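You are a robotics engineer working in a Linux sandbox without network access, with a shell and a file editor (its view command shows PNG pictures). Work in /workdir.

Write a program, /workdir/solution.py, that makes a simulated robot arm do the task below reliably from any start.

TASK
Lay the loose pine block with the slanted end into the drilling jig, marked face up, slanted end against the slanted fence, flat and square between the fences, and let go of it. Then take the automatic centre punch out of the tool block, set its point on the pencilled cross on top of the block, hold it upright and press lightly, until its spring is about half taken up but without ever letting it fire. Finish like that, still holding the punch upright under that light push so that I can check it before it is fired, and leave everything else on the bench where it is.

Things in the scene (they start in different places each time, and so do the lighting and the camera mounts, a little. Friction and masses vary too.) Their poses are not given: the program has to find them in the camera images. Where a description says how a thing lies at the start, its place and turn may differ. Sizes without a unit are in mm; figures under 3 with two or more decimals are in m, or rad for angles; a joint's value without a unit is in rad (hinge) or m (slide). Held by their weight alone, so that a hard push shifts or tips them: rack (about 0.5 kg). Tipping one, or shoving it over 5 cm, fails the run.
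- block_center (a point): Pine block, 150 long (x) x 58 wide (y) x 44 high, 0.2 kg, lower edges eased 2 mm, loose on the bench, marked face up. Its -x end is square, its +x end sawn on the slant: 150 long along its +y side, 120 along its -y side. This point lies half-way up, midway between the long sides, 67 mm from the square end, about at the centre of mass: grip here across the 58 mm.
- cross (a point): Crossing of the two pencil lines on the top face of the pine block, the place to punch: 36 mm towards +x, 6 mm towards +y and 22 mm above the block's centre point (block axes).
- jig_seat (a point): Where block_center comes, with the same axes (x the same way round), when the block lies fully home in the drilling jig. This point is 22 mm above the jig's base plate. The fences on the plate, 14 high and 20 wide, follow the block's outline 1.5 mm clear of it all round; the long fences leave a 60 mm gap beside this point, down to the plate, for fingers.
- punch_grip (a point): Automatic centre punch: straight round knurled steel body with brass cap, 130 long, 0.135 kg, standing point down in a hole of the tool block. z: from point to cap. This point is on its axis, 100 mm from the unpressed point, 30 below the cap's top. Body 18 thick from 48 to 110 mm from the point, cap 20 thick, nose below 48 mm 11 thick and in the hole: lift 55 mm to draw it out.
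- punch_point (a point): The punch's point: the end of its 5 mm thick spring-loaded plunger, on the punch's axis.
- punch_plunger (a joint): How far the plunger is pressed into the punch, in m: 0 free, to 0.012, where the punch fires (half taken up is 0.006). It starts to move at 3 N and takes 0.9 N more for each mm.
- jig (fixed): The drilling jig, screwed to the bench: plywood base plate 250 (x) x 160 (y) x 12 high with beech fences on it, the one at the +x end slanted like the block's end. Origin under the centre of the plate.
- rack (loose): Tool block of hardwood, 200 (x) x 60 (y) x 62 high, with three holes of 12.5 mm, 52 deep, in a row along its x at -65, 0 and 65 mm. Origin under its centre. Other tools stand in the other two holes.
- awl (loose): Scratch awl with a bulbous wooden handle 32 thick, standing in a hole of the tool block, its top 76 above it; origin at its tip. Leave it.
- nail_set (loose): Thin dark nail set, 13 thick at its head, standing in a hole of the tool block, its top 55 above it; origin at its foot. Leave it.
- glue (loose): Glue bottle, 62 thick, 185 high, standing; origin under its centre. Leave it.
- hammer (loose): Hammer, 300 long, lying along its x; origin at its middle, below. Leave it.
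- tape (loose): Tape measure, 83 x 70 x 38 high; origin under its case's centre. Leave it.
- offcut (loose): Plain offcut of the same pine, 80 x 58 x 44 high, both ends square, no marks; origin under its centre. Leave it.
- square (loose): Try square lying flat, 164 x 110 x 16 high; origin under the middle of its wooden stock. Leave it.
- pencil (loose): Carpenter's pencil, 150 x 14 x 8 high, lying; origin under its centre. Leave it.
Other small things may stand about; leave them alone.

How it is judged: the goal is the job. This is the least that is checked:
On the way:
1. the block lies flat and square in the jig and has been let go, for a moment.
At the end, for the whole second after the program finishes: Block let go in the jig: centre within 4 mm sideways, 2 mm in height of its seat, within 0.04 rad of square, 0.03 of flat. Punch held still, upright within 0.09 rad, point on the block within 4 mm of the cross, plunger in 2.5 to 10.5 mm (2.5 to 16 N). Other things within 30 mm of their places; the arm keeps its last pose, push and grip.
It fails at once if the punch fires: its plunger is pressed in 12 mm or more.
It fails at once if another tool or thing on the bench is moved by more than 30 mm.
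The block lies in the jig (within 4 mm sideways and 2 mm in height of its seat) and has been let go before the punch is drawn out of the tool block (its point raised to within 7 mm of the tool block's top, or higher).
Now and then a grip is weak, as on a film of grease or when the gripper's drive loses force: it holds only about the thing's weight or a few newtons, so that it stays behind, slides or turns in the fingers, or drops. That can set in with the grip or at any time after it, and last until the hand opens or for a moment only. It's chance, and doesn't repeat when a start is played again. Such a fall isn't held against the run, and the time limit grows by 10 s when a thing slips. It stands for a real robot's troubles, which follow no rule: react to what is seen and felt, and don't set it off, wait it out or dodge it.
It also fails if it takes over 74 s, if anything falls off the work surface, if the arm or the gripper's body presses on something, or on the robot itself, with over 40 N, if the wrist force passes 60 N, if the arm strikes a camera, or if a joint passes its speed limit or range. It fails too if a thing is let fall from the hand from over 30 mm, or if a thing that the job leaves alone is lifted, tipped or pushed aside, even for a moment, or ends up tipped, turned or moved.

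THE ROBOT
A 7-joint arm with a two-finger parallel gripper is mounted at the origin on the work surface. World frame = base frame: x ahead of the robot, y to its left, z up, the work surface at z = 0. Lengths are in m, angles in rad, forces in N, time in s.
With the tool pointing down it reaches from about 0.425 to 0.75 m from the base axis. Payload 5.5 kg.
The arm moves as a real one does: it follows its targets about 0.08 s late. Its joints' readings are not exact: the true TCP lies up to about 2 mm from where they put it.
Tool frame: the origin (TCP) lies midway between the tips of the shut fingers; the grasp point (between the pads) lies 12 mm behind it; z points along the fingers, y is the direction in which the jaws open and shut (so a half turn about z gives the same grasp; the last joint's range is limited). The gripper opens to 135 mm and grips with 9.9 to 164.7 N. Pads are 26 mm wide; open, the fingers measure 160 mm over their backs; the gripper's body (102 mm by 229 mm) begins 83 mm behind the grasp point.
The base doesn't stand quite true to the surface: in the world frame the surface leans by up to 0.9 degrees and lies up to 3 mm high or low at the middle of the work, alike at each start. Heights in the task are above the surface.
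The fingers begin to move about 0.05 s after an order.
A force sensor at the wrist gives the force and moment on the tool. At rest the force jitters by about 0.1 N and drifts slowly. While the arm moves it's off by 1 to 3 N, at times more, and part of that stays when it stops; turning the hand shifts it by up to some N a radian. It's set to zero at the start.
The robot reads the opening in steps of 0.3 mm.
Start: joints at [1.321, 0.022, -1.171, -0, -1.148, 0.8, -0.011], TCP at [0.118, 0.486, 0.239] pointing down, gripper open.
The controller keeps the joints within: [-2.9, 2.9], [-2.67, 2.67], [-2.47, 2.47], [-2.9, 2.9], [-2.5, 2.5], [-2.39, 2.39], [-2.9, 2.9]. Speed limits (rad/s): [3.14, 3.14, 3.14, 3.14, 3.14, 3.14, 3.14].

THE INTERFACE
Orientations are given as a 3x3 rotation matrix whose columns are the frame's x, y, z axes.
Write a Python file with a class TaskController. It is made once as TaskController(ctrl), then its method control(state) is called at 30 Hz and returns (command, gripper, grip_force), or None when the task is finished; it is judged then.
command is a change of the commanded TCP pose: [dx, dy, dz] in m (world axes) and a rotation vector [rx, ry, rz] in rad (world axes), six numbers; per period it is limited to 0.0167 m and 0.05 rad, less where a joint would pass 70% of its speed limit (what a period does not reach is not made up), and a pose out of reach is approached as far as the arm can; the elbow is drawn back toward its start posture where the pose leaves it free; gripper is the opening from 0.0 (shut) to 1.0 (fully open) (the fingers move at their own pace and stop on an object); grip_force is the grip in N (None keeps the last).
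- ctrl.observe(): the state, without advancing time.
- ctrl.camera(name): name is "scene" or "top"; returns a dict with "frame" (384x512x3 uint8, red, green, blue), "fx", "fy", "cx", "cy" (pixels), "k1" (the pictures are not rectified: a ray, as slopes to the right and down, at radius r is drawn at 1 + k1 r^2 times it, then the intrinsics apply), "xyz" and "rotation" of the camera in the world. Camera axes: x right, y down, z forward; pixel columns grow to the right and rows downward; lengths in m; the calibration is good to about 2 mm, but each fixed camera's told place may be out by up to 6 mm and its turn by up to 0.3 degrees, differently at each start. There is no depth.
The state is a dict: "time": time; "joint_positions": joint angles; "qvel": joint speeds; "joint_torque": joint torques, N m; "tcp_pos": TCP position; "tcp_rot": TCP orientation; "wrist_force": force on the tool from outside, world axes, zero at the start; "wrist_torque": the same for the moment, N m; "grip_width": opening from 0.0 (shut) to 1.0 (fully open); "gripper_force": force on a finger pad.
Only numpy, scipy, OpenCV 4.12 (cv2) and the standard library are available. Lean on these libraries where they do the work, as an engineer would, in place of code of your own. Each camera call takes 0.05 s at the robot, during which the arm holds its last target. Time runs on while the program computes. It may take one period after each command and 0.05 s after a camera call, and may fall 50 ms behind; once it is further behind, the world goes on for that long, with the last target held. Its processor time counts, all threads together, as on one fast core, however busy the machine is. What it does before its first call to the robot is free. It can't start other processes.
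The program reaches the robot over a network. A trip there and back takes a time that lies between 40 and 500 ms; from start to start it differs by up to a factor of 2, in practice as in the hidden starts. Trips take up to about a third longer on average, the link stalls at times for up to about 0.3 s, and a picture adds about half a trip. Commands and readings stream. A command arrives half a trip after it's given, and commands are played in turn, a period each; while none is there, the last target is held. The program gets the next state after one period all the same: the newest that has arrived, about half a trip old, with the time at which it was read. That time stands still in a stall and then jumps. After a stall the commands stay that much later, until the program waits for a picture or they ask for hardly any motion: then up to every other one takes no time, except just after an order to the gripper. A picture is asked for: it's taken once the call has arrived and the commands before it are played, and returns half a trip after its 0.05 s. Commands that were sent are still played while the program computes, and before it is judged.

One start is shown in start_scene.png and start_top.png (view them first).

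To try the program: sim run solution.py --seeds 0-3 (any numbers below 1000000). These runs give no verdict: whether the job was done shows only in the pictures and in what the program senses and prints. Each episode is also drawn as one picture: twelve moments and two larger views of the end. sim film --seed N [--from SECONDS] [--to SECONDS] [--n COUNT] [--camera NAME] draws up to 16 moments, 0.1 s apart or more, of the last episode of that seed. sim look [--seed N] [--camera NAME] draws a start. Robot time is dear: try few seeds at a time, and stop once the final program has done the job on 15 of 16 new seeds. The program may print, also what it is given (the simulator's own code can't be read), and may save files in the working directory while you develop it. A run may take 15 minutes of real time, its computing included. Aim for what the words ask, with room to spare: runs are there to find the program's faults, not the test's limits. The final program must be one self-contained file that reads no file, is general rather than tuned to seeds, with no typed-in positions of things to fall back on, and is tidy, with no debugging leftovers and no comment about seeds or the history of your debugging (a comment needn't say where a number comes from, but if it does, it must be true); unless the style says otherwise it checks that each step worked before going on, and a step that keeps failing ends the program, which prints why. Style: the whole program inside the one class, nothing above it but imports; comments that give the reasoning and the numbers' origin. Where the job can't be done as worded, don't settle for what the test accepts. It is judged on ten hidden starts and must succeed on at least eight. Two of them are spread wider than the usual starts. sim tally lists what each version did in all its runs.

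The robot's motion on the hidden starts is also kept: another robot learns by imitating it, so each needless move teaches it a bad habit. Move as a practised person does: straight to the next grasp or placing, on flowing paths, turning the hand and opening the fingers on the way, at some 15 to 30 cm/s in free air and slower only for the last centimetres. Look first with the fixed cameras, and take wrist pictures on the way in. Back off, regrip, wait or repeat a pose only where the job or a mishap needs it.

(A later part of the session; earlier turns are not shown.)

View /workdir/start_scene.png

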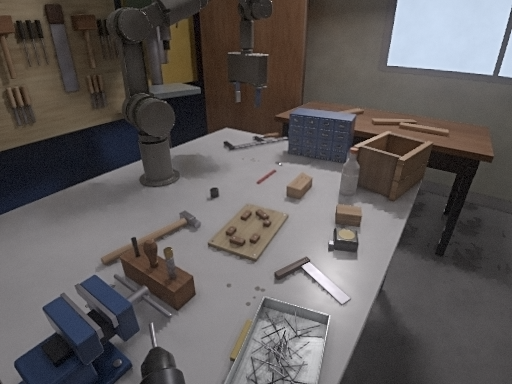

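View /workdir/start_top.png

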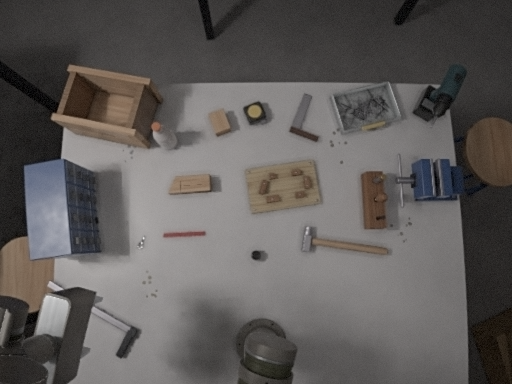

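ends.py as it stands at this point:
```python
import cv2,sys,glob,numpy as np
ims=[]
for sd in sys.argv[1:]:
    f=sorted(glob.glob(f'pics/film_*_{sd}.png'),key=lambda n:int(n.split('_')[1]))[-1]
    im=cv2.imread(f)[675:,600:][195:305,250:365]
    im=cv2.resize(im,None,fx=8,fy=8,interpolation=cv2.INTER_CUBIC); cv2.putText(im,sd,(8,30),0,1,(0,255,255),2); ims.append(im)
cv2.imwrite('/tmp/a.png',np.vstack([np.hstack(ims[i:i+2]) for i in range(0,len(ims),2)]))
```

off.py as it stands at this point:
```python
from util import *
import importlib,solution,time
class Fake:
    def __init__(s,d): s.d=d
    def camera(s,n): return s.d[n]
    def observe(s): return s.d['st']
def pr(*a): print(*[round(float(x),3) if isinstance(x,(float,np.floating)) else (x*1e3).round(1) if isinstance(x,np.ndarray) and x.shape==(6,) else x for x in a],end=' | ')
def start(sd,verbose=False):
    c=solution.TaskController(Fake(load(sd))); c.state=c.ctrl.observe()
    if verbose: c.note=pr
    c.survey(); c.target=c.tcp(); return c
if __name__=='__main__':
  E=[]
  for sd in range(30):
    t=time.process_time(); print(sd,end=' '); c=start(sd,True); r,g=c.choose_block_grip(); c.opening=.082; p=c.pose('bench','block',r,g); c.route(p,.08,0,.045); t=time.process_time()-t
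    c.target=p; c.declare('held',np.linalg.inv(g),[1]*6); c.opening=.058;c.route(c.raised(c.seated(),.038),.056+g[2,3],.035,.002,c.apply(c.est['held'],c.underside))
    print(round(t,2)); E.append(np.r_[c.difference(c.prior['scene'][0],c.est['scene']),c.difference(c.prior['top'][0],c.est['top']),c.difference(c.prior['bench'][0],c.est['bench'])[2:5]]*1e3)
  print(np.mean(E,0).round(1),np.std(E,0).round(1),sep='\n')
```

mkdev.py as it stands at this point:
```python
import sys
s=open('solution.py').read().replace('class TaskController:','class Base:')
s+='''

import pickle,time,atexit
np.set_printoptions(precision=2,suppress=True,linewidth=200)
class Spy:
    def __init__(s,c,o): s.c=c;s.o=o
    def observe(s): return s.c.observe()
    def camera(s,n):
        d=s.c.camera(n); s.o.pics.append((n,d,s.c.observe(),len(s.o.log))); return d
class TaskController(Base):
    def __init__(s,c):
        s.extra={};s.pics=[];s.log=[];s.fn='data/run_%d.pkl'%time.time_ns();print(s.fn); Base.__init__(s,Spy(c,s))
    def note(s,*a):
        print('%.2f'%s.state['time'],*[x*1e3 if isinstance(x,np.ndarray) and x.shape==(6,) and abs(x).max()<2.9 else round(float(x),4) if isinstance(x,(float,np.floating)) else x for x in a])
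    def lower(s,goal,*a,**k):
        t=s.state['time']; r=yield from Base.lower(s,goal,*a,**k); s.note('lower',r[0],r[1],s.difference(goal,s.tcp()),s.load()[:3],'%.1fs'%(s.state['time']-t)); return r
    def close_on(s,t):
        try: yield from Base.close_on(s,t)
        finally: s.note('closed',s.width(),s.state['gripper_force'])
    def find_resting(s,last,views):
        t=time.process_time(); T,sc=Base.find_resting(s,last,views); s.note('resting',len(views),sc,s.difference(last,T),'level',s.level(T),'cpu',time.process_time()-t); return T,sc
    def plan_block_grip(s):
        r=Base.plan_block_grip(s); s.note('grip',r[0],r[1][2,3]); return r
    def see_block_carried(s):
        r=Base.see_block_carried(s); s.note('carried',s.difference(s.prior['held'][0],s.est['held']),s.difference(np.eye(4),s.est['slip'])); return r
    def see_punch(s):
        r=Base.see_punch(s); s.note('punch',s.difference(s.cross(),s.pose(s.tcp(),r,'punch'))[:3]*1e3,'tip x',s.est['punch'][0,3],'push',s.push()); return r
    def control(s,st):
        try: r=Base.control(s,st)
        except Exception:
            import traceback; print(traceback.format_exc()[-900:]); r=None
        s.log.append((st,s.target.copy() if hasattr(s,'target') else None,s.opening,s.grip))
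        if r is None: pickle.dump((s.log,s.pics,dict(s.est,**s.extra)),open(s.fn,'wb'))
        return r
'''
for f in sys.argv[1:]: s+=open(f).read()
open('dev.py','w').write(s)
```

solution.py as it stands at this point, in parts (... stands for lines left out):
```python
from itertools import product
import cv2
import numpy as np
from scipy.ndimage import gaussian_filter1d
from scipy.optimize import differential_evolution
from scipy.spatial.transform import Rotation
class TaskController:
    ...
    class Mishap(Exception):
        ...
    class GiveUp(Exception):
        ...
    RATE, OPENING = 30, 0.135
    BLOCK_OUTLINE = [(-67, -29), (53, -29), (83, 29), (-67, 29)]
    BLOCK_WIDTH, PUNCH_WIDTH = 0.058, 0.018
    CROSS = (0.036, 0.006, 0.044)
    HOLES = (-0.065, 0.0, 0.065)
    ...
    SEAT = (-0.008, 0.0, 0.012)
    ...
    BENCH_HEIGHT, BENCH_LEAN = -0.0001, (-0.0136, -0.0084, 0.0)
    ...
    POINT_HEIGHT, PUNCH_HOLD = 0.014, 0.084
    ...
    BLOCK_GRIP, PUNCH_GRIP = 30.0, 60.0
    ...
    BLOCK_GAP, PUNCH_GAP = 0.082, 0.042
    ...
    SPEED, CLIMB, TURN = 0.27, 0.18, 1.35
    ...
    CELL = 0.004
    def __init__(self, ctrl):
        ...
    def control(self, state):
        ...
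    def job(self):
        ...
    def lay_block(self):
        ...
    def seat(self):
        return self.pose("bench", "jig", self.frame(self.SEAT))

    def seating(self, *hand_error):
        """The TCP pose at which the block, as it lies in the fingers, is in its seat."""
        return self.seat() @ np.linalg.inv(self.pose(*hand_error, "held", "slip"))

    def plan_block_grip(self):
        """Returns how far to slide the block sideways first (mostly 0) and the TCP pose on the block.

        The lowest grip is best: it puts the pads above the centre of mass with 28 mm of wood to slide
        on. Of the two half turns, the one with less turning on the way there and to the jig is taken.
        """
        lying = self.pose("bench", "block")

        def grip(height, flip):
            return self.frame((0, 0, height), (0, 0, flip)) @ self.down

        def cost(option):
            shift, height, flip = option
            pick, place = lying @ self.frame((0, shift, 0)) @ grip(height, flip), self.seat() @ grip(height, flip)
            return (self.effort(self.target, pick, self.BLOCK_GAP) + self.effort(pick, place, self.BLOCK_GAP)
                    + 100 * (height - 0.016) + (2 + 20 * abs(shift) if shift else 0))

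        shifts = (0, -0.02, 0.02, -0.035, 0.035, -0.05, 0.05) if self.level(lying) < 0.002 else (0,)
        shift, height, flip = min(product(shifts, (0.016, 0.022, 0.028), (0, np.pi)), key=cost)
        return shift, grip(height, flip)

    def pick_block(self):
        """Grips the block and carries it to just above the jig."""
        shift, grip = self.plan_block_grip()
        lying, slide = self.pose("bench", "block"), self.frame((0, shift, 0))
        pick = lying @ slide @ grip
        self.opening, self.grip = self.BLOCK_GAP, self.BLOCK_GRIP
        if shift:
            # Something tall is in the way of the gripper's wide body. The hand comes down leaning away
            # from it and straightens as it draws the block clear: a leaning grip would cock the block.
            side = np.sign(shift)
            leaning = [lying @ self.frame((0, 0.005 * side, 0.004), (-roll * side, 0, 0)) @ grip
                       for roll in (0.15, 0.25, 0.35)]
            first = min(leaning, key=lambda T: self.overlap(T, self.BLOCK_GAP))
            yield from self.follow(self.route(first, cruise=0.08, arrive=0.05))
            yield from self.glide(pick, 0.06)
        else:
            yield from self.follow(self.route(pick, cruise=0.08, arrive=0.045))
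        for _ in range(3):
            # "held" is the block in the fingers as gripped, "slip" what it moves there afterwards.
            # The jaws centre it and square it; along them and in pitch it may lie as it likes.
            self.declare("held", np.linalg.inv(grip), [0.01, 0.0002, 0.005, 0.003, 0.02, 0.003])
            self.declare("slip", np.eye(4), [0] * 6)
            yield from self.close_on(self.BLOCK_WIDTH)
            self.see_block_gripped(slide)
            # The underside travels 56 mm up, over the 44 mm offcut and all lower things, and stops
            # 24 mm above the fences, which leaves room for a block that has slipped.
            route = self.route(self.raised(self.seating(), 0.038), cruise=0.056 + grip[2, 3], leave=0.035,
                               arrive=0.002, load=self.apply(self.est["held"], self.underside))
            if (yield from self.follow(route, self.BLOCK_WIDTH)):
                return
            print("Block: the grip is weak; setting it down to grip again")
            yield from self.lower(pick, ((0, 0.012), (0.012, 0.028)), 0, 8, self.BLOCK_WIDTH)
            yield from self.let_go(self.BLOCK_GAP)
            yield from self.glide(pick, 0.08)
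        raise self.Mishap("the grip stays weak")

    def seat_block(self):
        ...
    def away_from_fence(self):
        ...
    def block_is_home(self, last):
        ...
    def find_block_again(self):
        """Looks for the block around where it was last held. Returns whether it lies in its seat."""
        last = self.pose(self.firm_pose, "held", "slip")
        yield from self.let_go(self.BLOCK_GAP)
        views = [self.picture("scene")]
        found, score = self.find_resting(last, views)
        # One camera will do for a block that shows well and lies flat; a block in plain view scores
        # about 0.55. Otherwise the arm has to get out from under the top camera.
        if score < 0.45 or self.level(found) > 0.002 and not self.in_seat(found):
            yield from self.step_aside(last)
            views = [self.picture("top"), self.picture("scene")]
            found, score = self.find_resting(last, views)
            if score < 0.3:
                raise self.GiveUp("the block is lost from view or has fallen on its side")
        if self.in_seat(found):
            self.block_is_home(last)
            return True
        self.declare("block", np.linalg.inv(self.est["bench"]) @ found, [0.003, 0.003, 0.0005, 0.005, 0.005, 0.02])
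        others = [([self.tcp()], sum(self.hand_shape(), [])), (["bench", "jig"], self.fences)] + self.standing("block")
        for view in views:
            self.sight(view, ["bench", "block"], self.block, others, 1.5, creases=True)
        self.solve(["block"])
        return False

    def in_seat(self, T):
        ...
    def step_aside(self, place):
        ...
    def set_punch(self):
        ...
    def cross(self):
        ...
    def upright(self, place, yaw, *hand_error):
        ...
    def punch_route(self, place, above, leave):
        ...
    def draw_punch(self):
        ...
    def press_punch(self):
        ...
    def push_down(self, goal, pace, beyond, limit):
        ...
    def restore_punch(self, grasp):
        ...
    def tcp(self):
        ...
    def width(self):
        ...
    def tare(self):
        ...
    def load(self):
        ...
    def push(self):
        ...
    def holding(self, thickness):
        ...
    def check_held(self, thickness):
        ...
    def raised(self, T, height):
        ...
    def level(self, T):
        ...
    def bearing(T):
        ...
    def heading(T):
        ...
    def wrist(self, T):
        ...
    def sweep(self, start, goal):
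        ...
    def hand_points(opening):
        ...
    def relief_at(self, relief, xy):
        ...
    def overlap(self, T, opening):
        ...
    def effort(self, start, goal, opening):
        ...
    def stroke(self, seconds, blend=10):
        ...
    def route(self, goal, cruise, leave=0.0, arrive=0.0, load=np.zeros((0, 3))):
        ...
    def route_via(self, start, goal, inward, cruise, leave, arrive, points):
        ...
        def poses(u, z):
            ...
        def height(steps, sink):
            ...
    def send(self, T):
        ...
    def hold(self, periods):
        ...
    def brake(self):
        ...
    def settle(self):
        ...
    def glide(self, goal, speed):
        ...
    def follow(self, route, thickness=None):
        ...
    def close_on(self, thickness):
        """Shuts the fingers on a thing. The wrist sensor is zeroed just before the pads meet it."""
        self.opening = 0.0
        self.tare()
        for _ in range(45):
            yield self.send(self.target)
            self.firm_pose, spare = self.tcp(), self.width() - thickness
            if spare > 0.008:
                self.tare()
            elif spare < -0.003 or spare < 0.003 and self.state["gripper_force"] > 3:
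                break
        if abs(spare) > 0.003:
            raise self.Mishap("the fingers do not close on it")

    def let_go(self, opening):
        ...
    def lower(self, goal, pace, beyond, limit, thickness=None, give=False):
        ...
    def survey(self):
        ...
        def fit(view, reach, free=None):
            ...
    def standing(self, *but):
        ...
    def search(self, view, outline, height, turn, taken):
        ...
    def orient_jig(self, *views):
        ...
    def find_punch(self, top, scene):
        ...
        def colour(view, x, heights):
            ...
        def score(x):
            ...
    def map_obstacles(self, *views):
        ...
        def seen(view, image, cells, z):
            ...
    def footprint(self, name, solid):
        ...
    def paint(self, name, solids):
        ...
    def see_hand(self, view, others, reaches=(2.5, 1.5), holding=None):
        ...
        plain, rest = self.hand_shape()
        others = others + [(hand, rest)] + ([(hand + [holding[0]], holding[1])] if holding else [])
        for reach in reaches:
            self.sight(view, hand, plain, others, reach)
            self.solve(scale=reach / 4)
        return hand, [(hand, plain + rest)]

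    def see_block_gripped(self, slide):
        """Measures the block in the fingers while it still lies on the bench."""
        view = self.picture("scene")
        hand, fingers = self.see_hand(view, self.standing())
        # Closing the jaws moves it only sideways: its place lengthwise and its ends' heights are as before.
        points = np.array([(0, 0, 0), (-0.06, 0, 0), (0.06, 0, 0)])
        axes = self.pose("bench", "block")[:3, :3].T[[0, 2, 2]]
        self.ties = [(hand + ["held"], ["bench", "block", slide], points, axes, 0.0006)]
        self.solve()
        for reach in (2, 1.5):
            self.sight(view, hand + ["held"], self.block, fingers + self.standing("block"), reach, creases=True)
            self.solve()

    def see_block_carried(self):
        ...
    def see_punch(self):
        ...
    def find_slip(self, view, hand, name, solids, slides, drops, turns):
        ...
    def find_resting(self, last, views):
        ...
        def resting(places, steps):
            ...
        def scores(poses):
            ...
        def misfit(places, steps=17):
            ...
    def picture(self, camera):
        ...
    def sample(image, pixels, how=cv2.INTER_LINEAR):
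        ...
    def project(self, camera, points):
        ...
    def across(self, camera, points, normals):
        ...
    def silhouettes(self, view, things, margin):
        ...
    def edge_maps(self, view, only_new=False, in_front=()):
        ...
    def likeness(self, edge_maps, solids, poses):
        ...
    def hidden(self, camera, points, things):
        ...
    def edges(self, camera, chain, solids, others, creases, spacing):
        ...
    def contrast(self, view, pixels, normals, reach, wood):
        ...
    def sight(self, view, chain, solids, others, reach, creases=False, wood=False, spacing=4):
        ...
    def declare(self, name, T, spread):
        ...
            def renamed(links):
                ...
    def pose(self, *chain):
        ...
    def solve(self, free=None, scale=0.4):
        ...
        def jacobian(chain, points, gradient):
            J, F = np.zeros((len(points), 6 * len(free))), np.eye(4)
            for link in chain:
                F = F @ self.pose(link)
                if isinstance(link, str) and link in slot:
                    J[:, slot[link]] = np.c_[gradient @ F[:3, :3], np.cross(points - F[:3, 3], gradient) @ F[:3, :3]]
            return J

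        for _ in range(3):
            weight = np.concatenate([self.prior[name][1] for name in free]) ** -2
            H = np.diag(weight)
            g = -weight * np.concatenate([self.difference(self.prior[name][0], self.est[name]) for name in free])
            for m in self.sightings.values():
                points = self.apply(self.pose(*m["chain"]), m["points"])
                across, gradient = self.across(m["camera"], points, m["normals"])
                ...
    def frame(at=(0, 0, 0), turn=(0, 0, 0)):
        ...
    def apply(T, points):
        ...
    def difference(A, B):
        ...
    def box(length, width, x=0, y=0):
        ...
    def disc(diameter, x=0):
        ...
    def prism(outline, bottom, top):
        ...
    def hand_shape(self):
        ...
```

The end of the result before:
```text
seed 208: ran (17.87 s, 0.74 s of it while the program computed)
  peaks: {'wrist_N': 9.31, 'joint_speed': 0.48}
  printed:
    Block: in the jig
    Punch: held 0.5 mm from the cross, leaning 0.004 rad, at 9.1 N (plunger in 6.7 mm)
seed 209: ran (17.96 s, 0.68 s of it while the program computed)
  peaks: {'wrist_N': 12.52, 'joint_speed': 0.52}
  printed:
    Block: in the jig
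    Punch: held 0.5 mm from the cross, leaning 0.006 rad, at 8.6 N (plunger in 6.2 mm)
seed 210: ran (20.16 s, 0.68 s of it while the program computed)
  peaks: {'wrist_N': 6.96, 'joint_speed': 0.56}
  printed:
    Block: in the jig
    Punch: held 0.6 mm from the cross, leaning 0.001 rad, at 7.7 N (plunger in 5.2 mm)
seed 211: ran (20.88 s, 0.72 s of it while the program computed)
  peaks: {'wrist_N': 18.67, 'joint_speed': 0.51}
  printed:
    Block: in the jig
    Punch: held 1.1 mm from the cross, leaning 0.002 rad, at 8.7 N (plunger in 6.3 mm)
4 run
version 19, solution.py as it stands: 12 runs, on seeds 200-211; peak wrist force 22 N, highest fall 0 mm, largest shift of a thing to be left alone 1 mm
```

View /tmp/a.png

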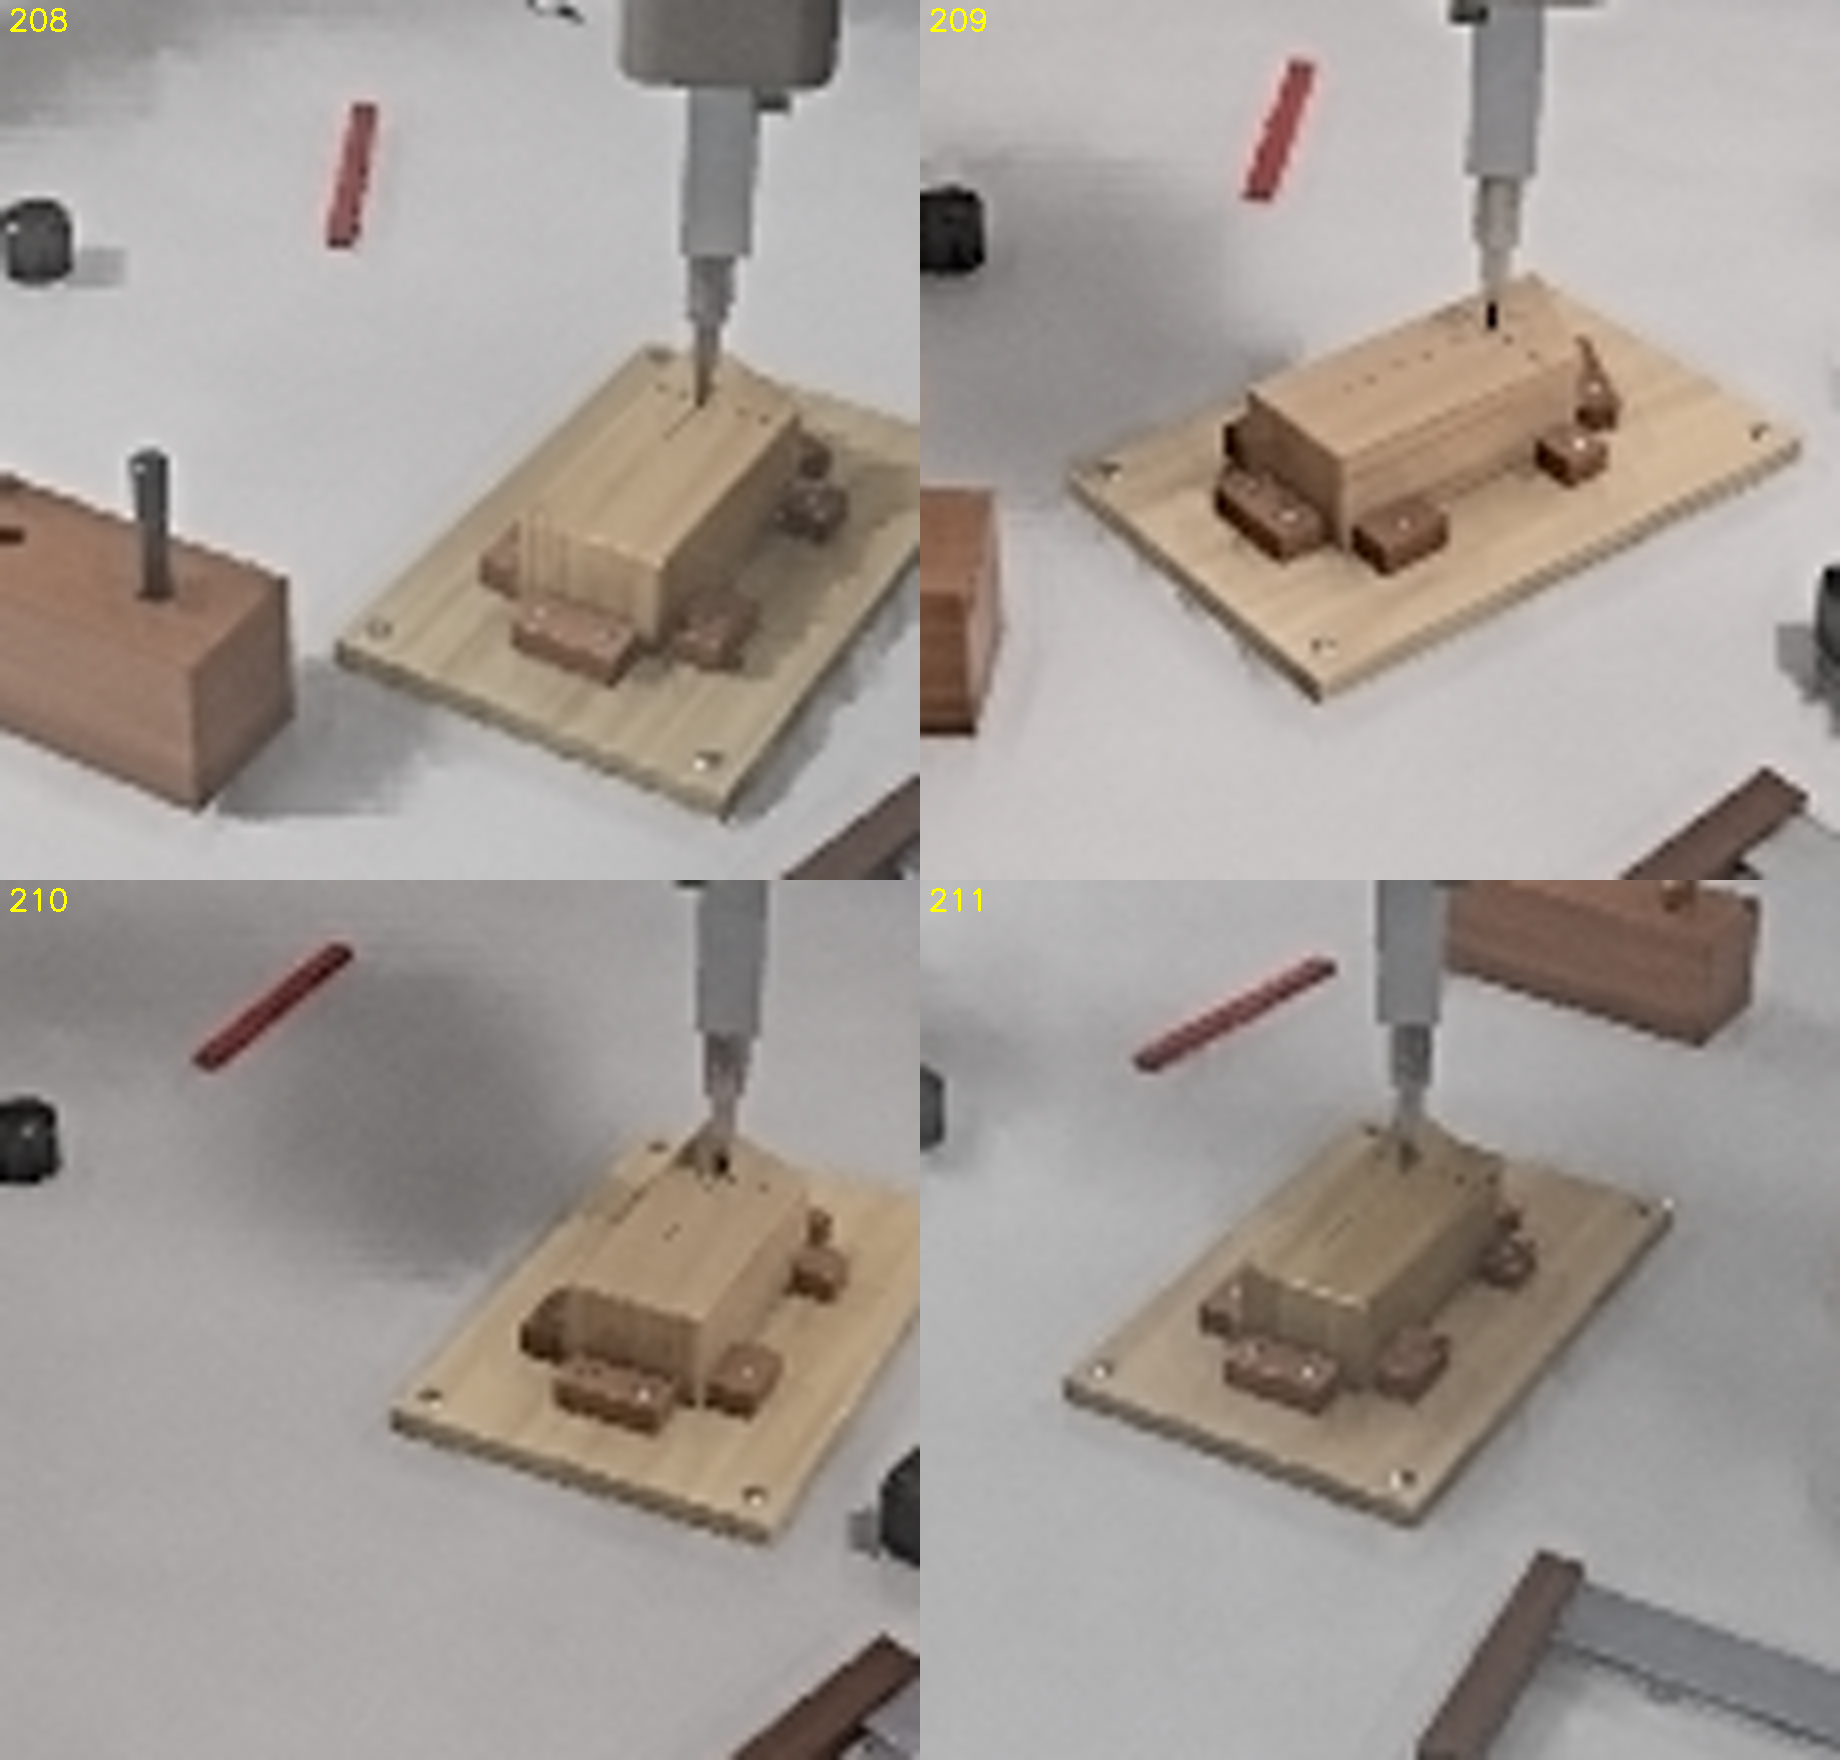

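```bash
cd /workdir && sim run solution.py --seeds 212-215 | sed 's/ (forces smoothed.*limit)//' | grep -v drawn; sim tally; python3 ends.py 212 213 214 215
```

View /tmp/a.png

```text
seed 212: ran (17.01 s, 0.64 s of it while the program computed)
  peaks: {'wrist_N': 6.96, 'joint_speed': 0.42}
  printed:
    Block: in the jig
    Punch: held 1.0 mm from the cross, leaning 0.013 rad, at 8.2 N (plunger in 5.8 mm)
seed 213: ran (17.64 s, 0.68 s of it while the program computed)
  peaks: {'wrist_N': 14.76, 'joint_speed': 0.23}
  printed:
    Block: in the jig
    Punch: held 0.4 mm from the cross, leaning 0.001 rad, at 7.8 N (plunger in 5.4 mm)
seed 214: ran (28.44 s, 1.56 s of it while the program computed)
  peaks: {'wrist_N': 50.76, 'joint_speed': 0.54}
  printed:
    Block: the fingers do not close on it
    Block: the fingers do not close on it
    Block: it has moved in the fingers; allowing for that
    Block: it did not come down cleanly on the plate
    Block: the fingers do not close on it
    Block: the fingers do not close on it
    Stopped: the block did not get into the jig in five tries
seed 215: ran (21.57 s, 0.66 s of it while the program computed)
  peaks: {'wrist_N': 17.0, 'joint_speed': 0.34}
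  printed:
    Block: it has moved in the fingers; allowing for that
    Block: it has landed on a fence (14 mm high); shifting it
    Block: in the jig
    Punch: held 0.2 mm from the cross, leaning 0.001 rad, at 8.7 N (plunger in 6.3 mm)
4 run
versions 1-7: 42 runs
version 8, dev.py: 8 runs, on seeds 9-11,13-17; peak wrist force 35 N, highest fall 0 mm, largest shift of a thing to be left alone 0 mm
version 9, dev.py: 4 runs, on seeds 4,8,12,17; peak wrist force 26 N, highest fall 0 mm, largest shift of a thing to be left alone 2 mm
version 10, dev.py: 1 runs, on seeds 20; peak wrist force 21 N, highest fall 0 mm, largest shift of a thing to be left alone 0 mm
version 11, dev.py: 1 runs, on seeds 21; peak wrist force 14 N, highest fall 0 mm, largest shift of a thing to be left alone 3 mm
version 12, dev.py: 1 runs, on seeds 22; peak wrist force 9 N, highest fall 36 mm, largest shift of a thing to be left alone 0 mm
version 13, dev.py: 1 runs, on seeds 23; peak wrist force 14 N, highest fall 26 mm, largest shift of a thing to be left alone 1 mm
version 14, dev.py: 1 runs, on seeds 24; peak wrist force 18 N, highest fall 2 mm, largest shift of a thing to be left alone 1 mm
version 15, dev.py: 1 runs, on seeds 25; peak wrist force 10 N, highest fall 33 mm, largest shift of a thing to be left alone 0 mm
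version 16, dev.py: 2 runs, on seeds 26,29; peak wrist force 20 N, highest fall 0 mm, largest shift of a thing to be left alone 5 mm
version 17, solution.py: 8 runs, on seeds 100-107; peak wrist force 28 N, highest fall 0 mm, largest shift of a thing to be left alone 2 mm
version 18, dev.py: 2 runs, on seeds 103,107; peak wrist force 22 N, highest fall 0 mm, largest shift of a thing to be left alone 0 mm
version 19, solution.py as it stands: 16 runs, on seeds 200-215; peak wrist force 51 N, highest fall 2 mm, largest shift of a thing to be left alone 1 mm
```

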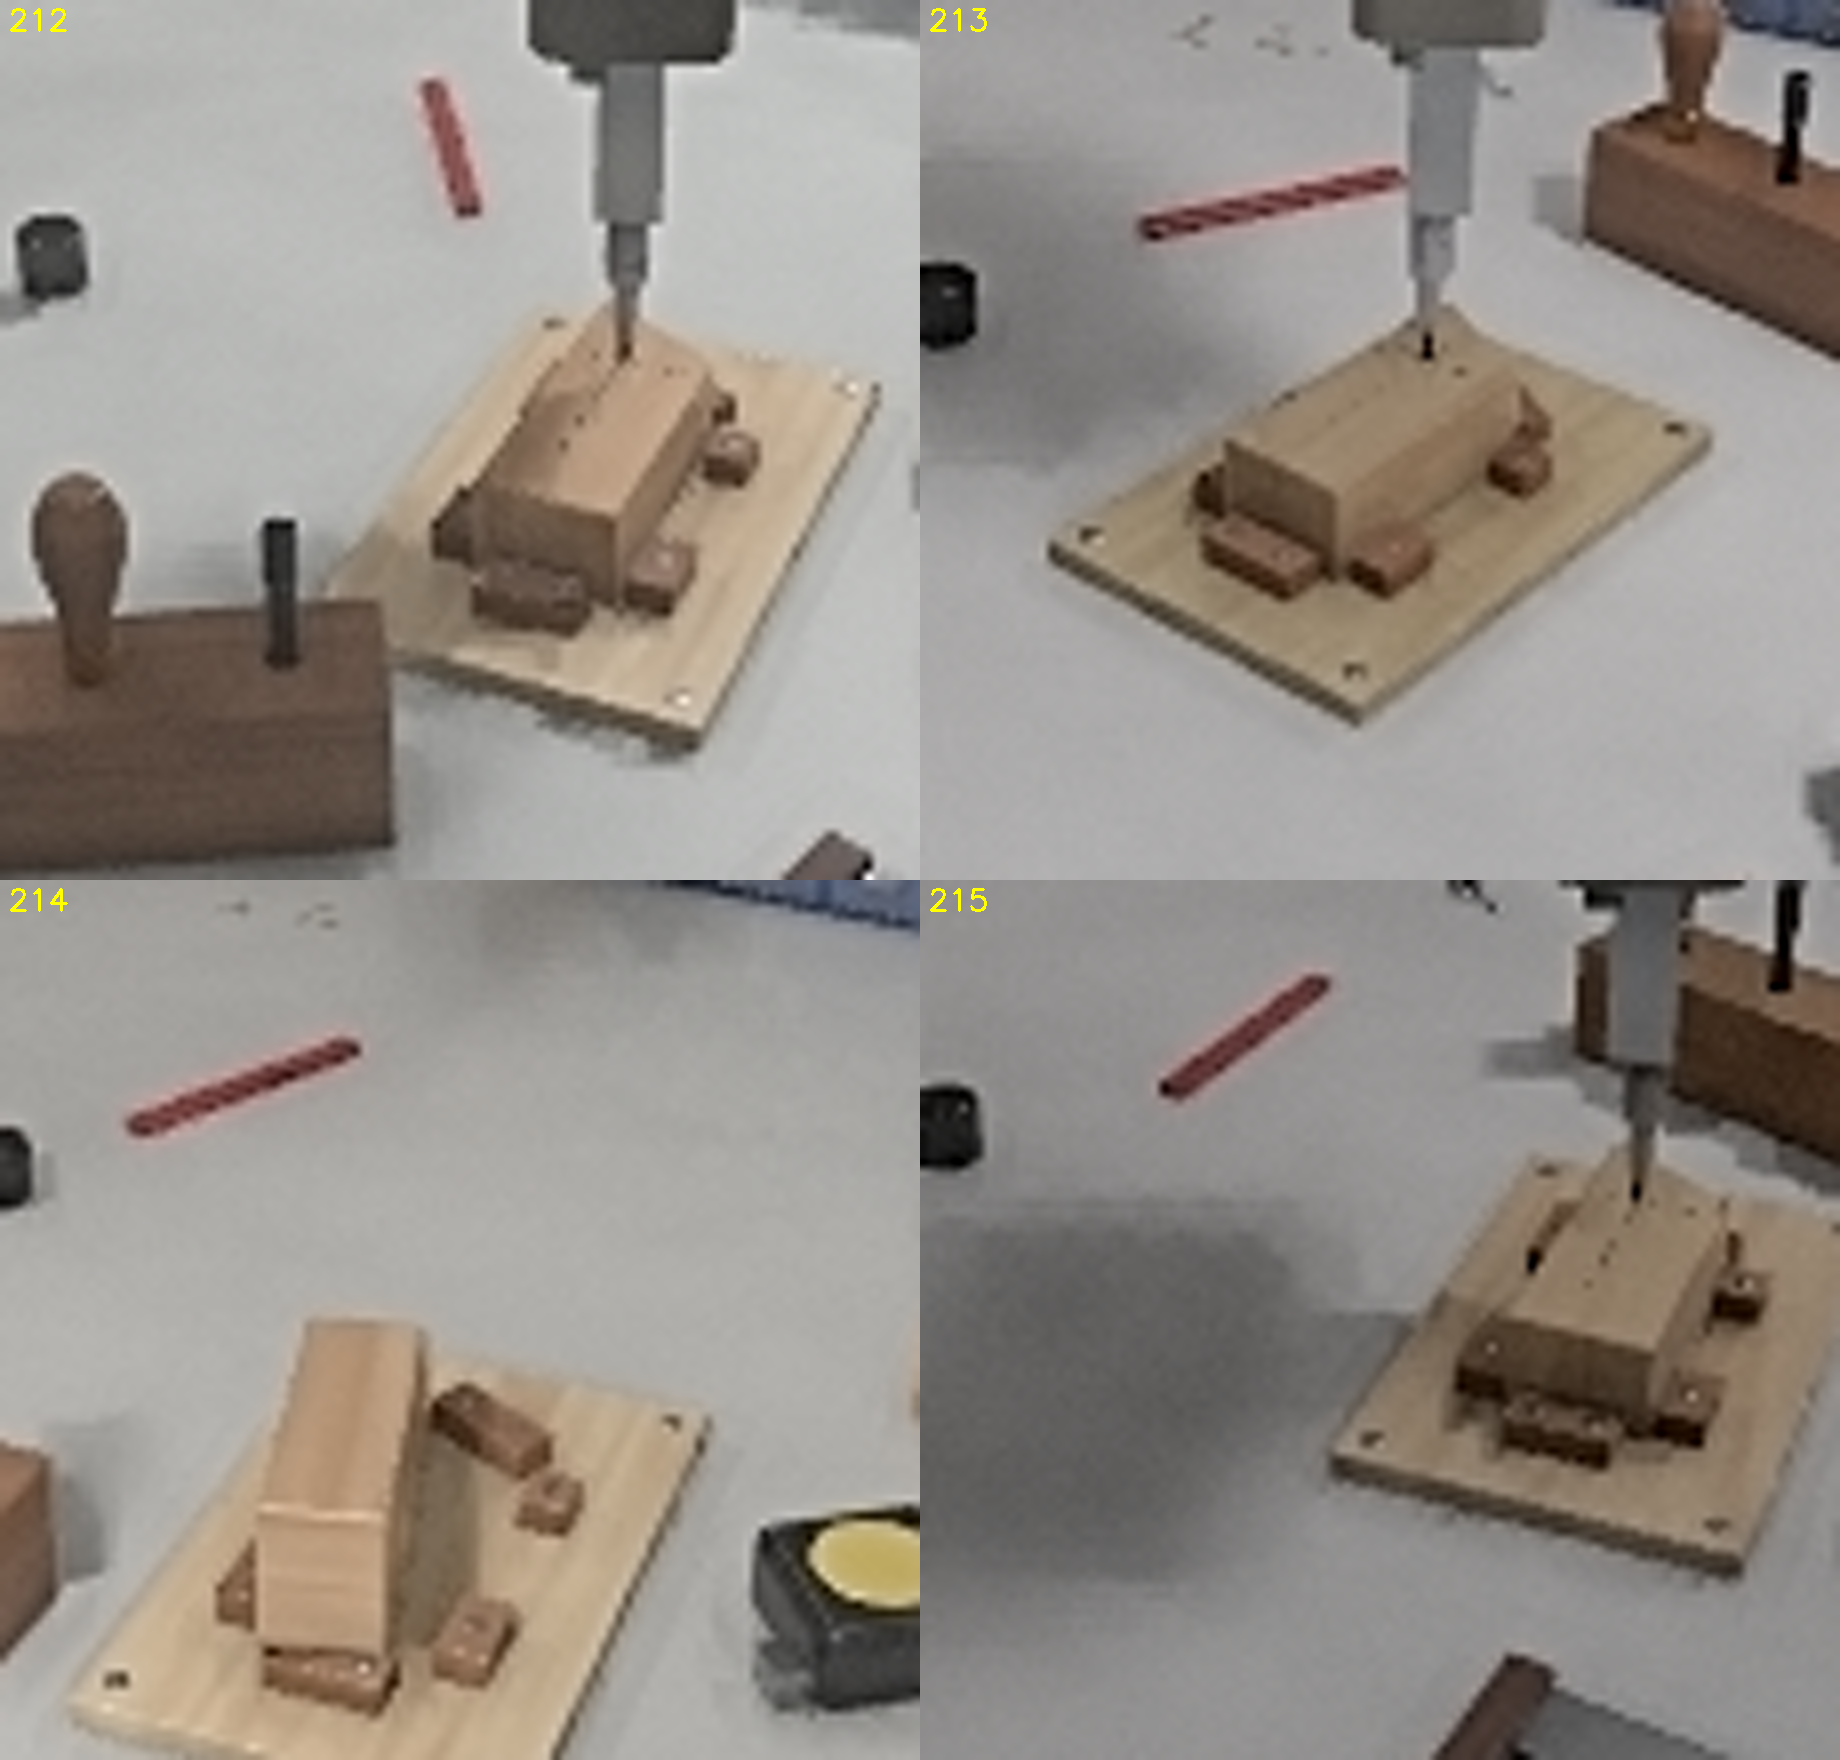

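```bash
cd /workdir && sim film --seed 214 --from 2 --to 9.5 --n 16; sim look --seed 214 --camera top; ls -t pics | head -4
```

```text
picture: /workdir/pics/part_3_214.png
picture: /workdir/pics/look_84.png
look_84.png
part_3_214.png
film_88_215.png
film_88_214.png
```

View /workdir/pics/part_3_214.png

View /workdir/pics/look_84.png

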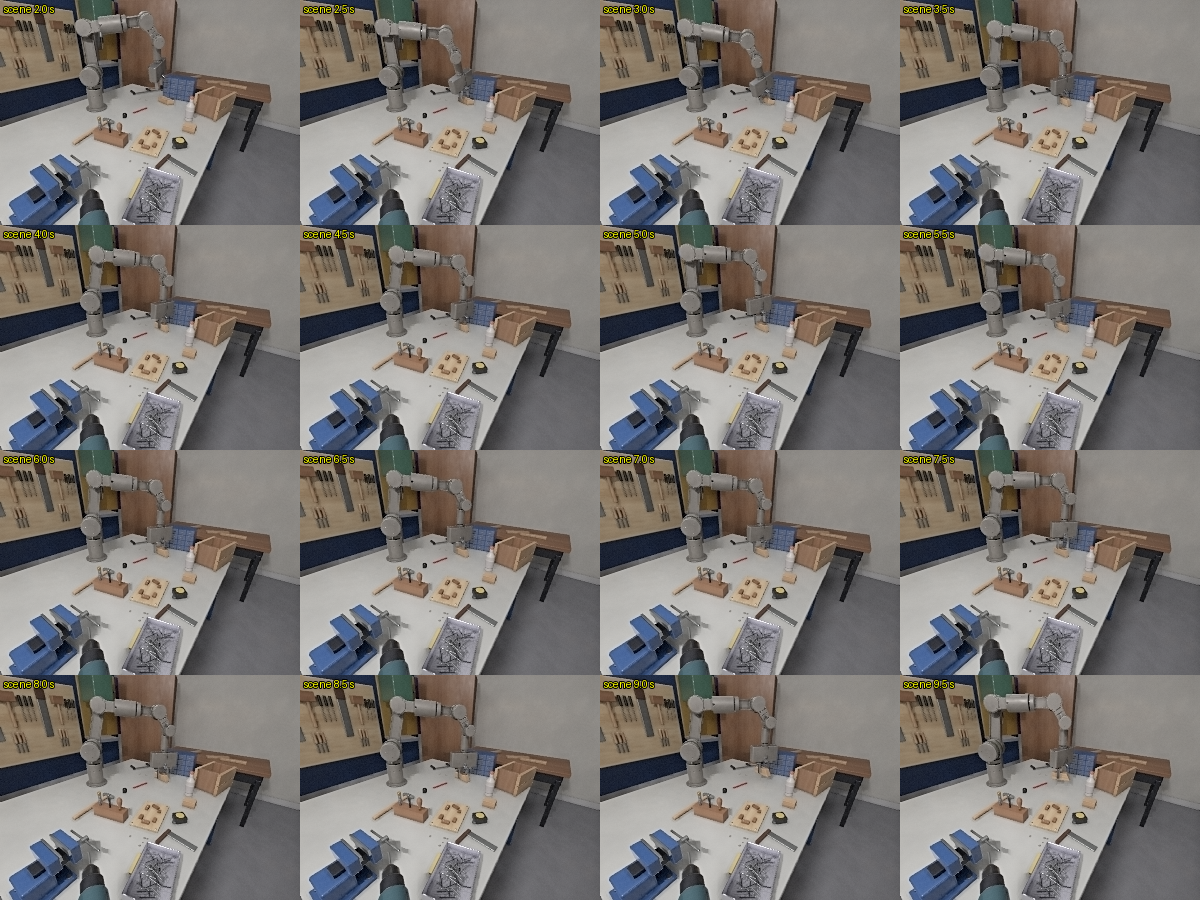

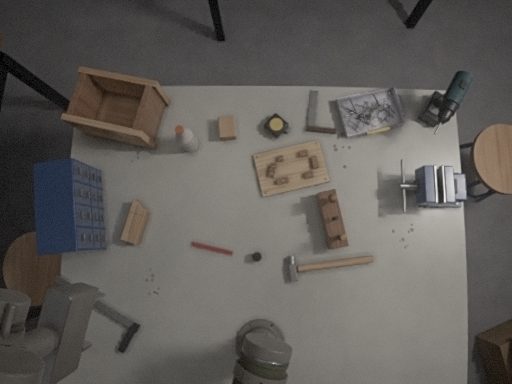

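```bash
cd /workdir && sim film --seed 214 --from 2.4 --to 3.9 --n 16 | tee /tmp/f.txt; sim film --seed 214 --from 2.8 --to 3.6 --n 2; python3 - <<'E'
import cv2,numpy as np,glob
print([ (f,cv2.imread(f).shape) for f in glob.glob('pics/part_[45]_214.png')])
im=cv2.imread('pics/part_4_214.png'); ims=[cv2.resize(im[225*(k//4):,300*(k%4):][60:115,140:195],None,fx=8,fy=8,interpolation=cv2.INTER_CUBIC) for k in range(16)]
cv2.imwrite('/tmp/a.png',np.vstack([np.hstack(ims[i:i+4]) for i in range(0,16,4)]))
E
```

View /tmp/a.png

```text
picture: /workdir/pics/part_4_214.png
picture: /workdir/pics/part_5_214.png
[('pics/part_5_214.png', (450, 1200, 3)), ('pics/part_4_214.png', (900, 1200, 3))]
```

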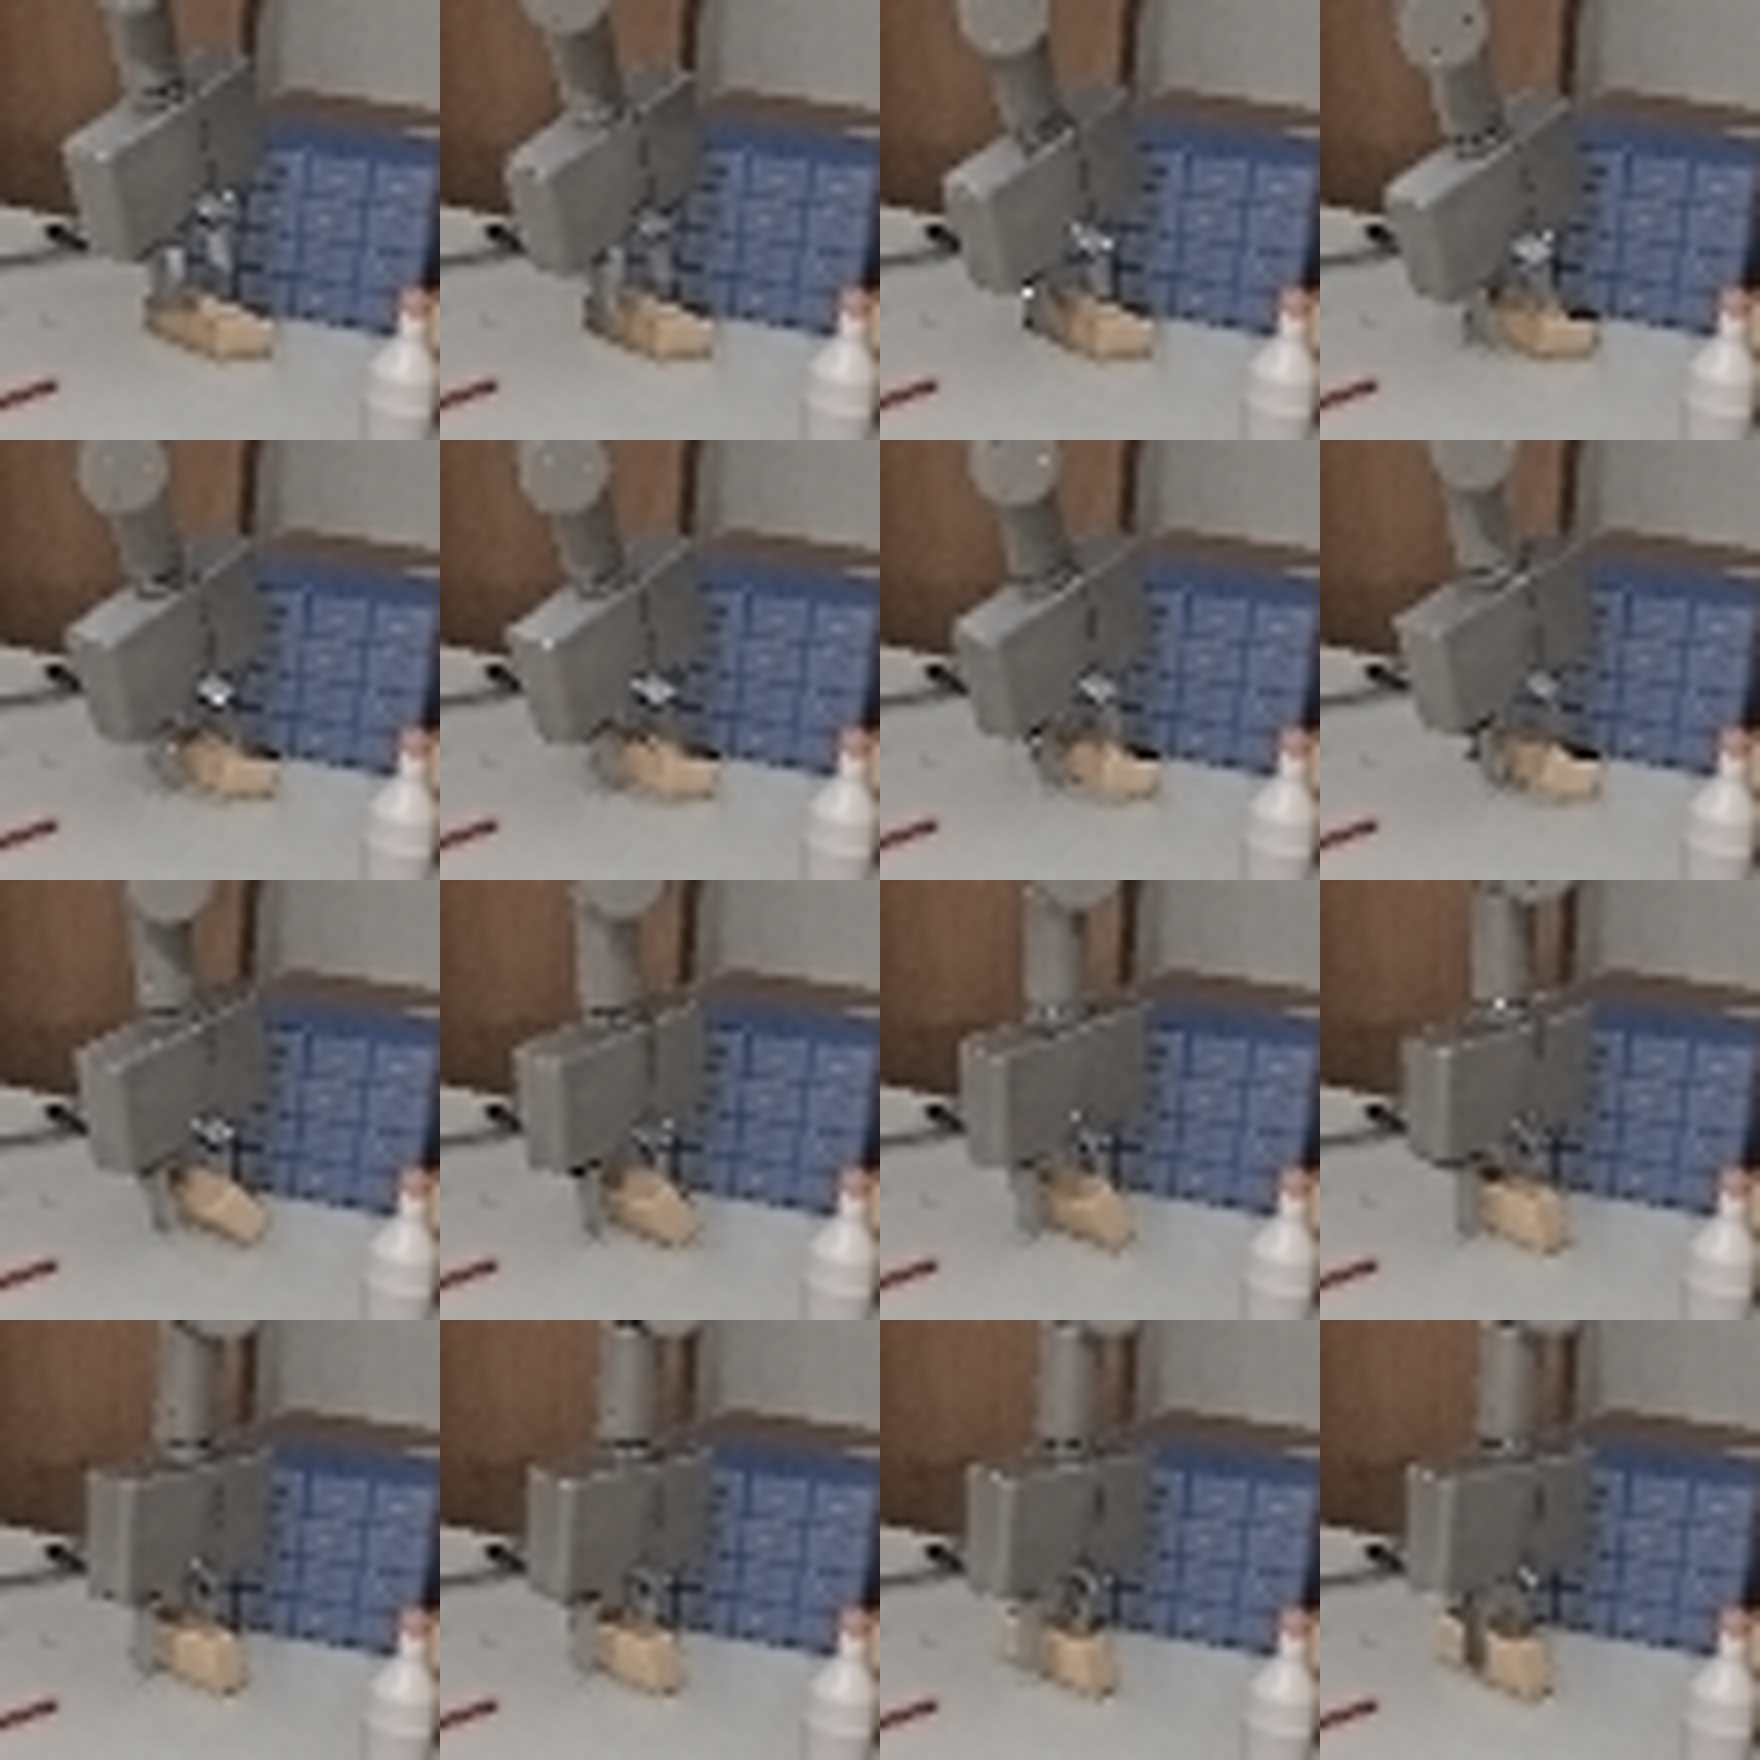

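```bash
cd /workdir && cp solution.py v6.py && python3 - <<'E'
s=open('solution.py').read()
def rep(a,b):
    global s
    assert s.count(a)==1,a
    s=s.replace(a,b)
a=s.index("    def plan_block_grip"); b=s.index("        for _ in range(3):\n            # \"held\"")
s=s[:a]+'''    def block_grip(self, shift, height, flip):
        """The opening, the pose to come down to, the pose to close at, and the TCP pose on the block.

        With a `shift` the hand closes that far to one side, to keep its wide body off something tall, and
        the jaws draw the block over. Opening them wider gives up to 26 mm. For more, the hand comes down
        leaning away (its body's edge gains 118 mm a radian, its lower finger stays 6 mm above the bench)
        and straightens before it closes, since a leaning grip would cock the block.
        """
        lying, turned = self.pose("bench", "block"), self.frame(turn=(0, 0, flip)) @ self.down
        aside = np.clip(shift, -0.026, 0.026)
        lean = (shift - aside) / 0.118
        first = lying @ self.frame((0, aside, max(height, 0.006 + 0.08 * abs(lean))), (-lean, 0, 0)) @ turned
        grip = self.frame((0, 0, height)) @ turned
        return self.BLOCK_GAP + 2 * abs(aside), first, lying @ self.frame((0, shift, 0)) @ grip, grip

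    def plan_block_grip(self):
        """Chooses the arguments of block_grip.

        The lowest grip is best: it puts the pads above the centre of mass with 28 mm of wood to slide
        on. Of the two half turns, the one with less turning on the way there and to the jig is taken.
        """
        def cost(option):
            shift, height, _ = option
            opening, _, pick, grip = self.block_grip(*option)
            return (self.effort(self.target, pick, opening) + self.effort(pick, self.seat() @ grip, self.BLOCK_GAP)
                    + 100 * (height - 0.016) + 40 * abs(shift))

        on_bench = self.level(self.pose("bench", "block")) < 0.002
        shifts = np.arange(-4, 5) * 0.013 if on_bench else [0]
        return min(product(shifts, (0.016, 0.022, 0.028), (0, np.pi)), key=cost)

    def pick_block(self):
        """Grips the block and carries it to just above the jig."""
        shift, height, flip = self.plan_block_grip()
        self.opening, first, pick, grip = self.block_grip(shift, height, flip)
        yield from self.follow(self.route(first, cruise=0.08, arrive=0.045))
        if not np.allclose(first, pick):
            yield from self.glide(pick, 0.06)
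'''+s[b:]
rep("self.see_block_gripped(slide)","self.see_block_gripped(shift)")
rep("cruise=0.056 + grip[2, 3]","cruise=0.056 + height")
rep("def see_block_gripped(self, slide):","def see_block_gripped(self, shift):")
rep('''        # Closing the jaws moves it only sideways: its place lengthwise and its ends' heights are as before.
''','''        # Closing the jaws moves it only sideways: its place lengthwise and its ends' heights are as before,
        # though less surely the further it was drawn.
''')
rep('''["bench", "block", slide], points, axes, 0.0006)]''','''["bench", "block"], points, axes, 0.0006 + 0.02 * abs(shift))]''')
rep('''            elif spare < -0.003 or spare < 0.003 and self.state["gripper_force"] > 3:
''','''            elif self.width() < 0.004 or spare < 0.003 and self.state["gripper_force"] > 3:
''')
rep('''        last = self.pose(self.firm_pose, "held", "slip")
        yield from self.let_go(self.BLOCK_GAP)
''','''        if abs(self.width() - 0.044) < 0.002 and self.state["gripper_force"] > 3:
            raise self.GiveUp("the fingers have closed on 44 mm: the block has fallen on its side")
        last = self.pose(self.firm_pose, "held", "slip")
        yield from self.let_go(self.BLOCK_GAP)
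''')
open('solution.py','w').write(s)
m=open('mkdev.py').read()
m=m.replace("s.note('grip',r[0],r[1][2,3]); return r","o,f,p,g=s.block_grip(*r); s.note('grip',*r,'overlap',s.overlap(f,o),s.overlap(p,o),'at',s.pose('bench','block')[:2,3]); return r")
open('mkdev.py','w').write(m)
E
cat > t19.py <<'E'
from off import *
for sd in range(30):
    c=start(sd); B=c.est['block'].copy(); out=[]
    for dy in (0,.02,.04):
        c.est['block']=c.frame((0,dy*np.sign(B[1,3]),0))@B
        t=time.process_time(); r=c.plan_block_grip(); t=time.process_time()-t; o,f,p,g=c.block_grip(*r)
        out.append('%+.3f h%.3f ovl %.3f %.3f'%(r[0],r[1],c.overlap(f,o),c.overlap(p,o)))
    if any('+0.000' not in o for o in out): print(sd,B[:2,3].round(2),*out,'%.3f'%t,sep=' | ')
E
python3 t19.py; awk 'length>120{print FILENAME": "FNR": "length}' solution.py
```

```text
0 | [0.59 0.31] | +0.000 h0.016 ovl 0.000 0.000 | -0.013 h0.016 ovl 0.000 0.000 | -0.013 h0.016 ovl 0.000 0.000 | 0.023
4 | [0.51 0.45] | -0.013 h0.022 ovl 0.000 0.000 | -0.039 h0.022 ovl 0.000 0.000 | -0.052 h0.022 ovl 0.020 0.010 | 0.023
6 | [ 0.46 -0.39] | +0.000 h0.016 ovl 0.000 0.000 | +0.000 h0.016 ovl 0.000 0.000 | +0.026 h0.016 ovl 0.000 0.000 | 0.023
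7 | [0.61 0.32] | +0.000 h0.016 ovl 0.000 0.000 | +0.000 h0.016 ovl 0.000 0.000 | -0.052 h0.016 ovl 0.000 0.000 | 0.024
8 | [ 0.53 -0.44] | +0.039 h0.016 ovl 0.000 0.000 | +0.052 h0.016 ovl 0.005 0.020 | +0.052 h0.016 ovl 0.100 0.100 | 0.019
12 | [0.51 0.47] | +0.039 h0.016 ovl 0.000 0.000 | +0.052 h0.016 ovl 0.050 0.040 | +0.052 h0.016 ovl 0.140 0.110 | 0.023
```

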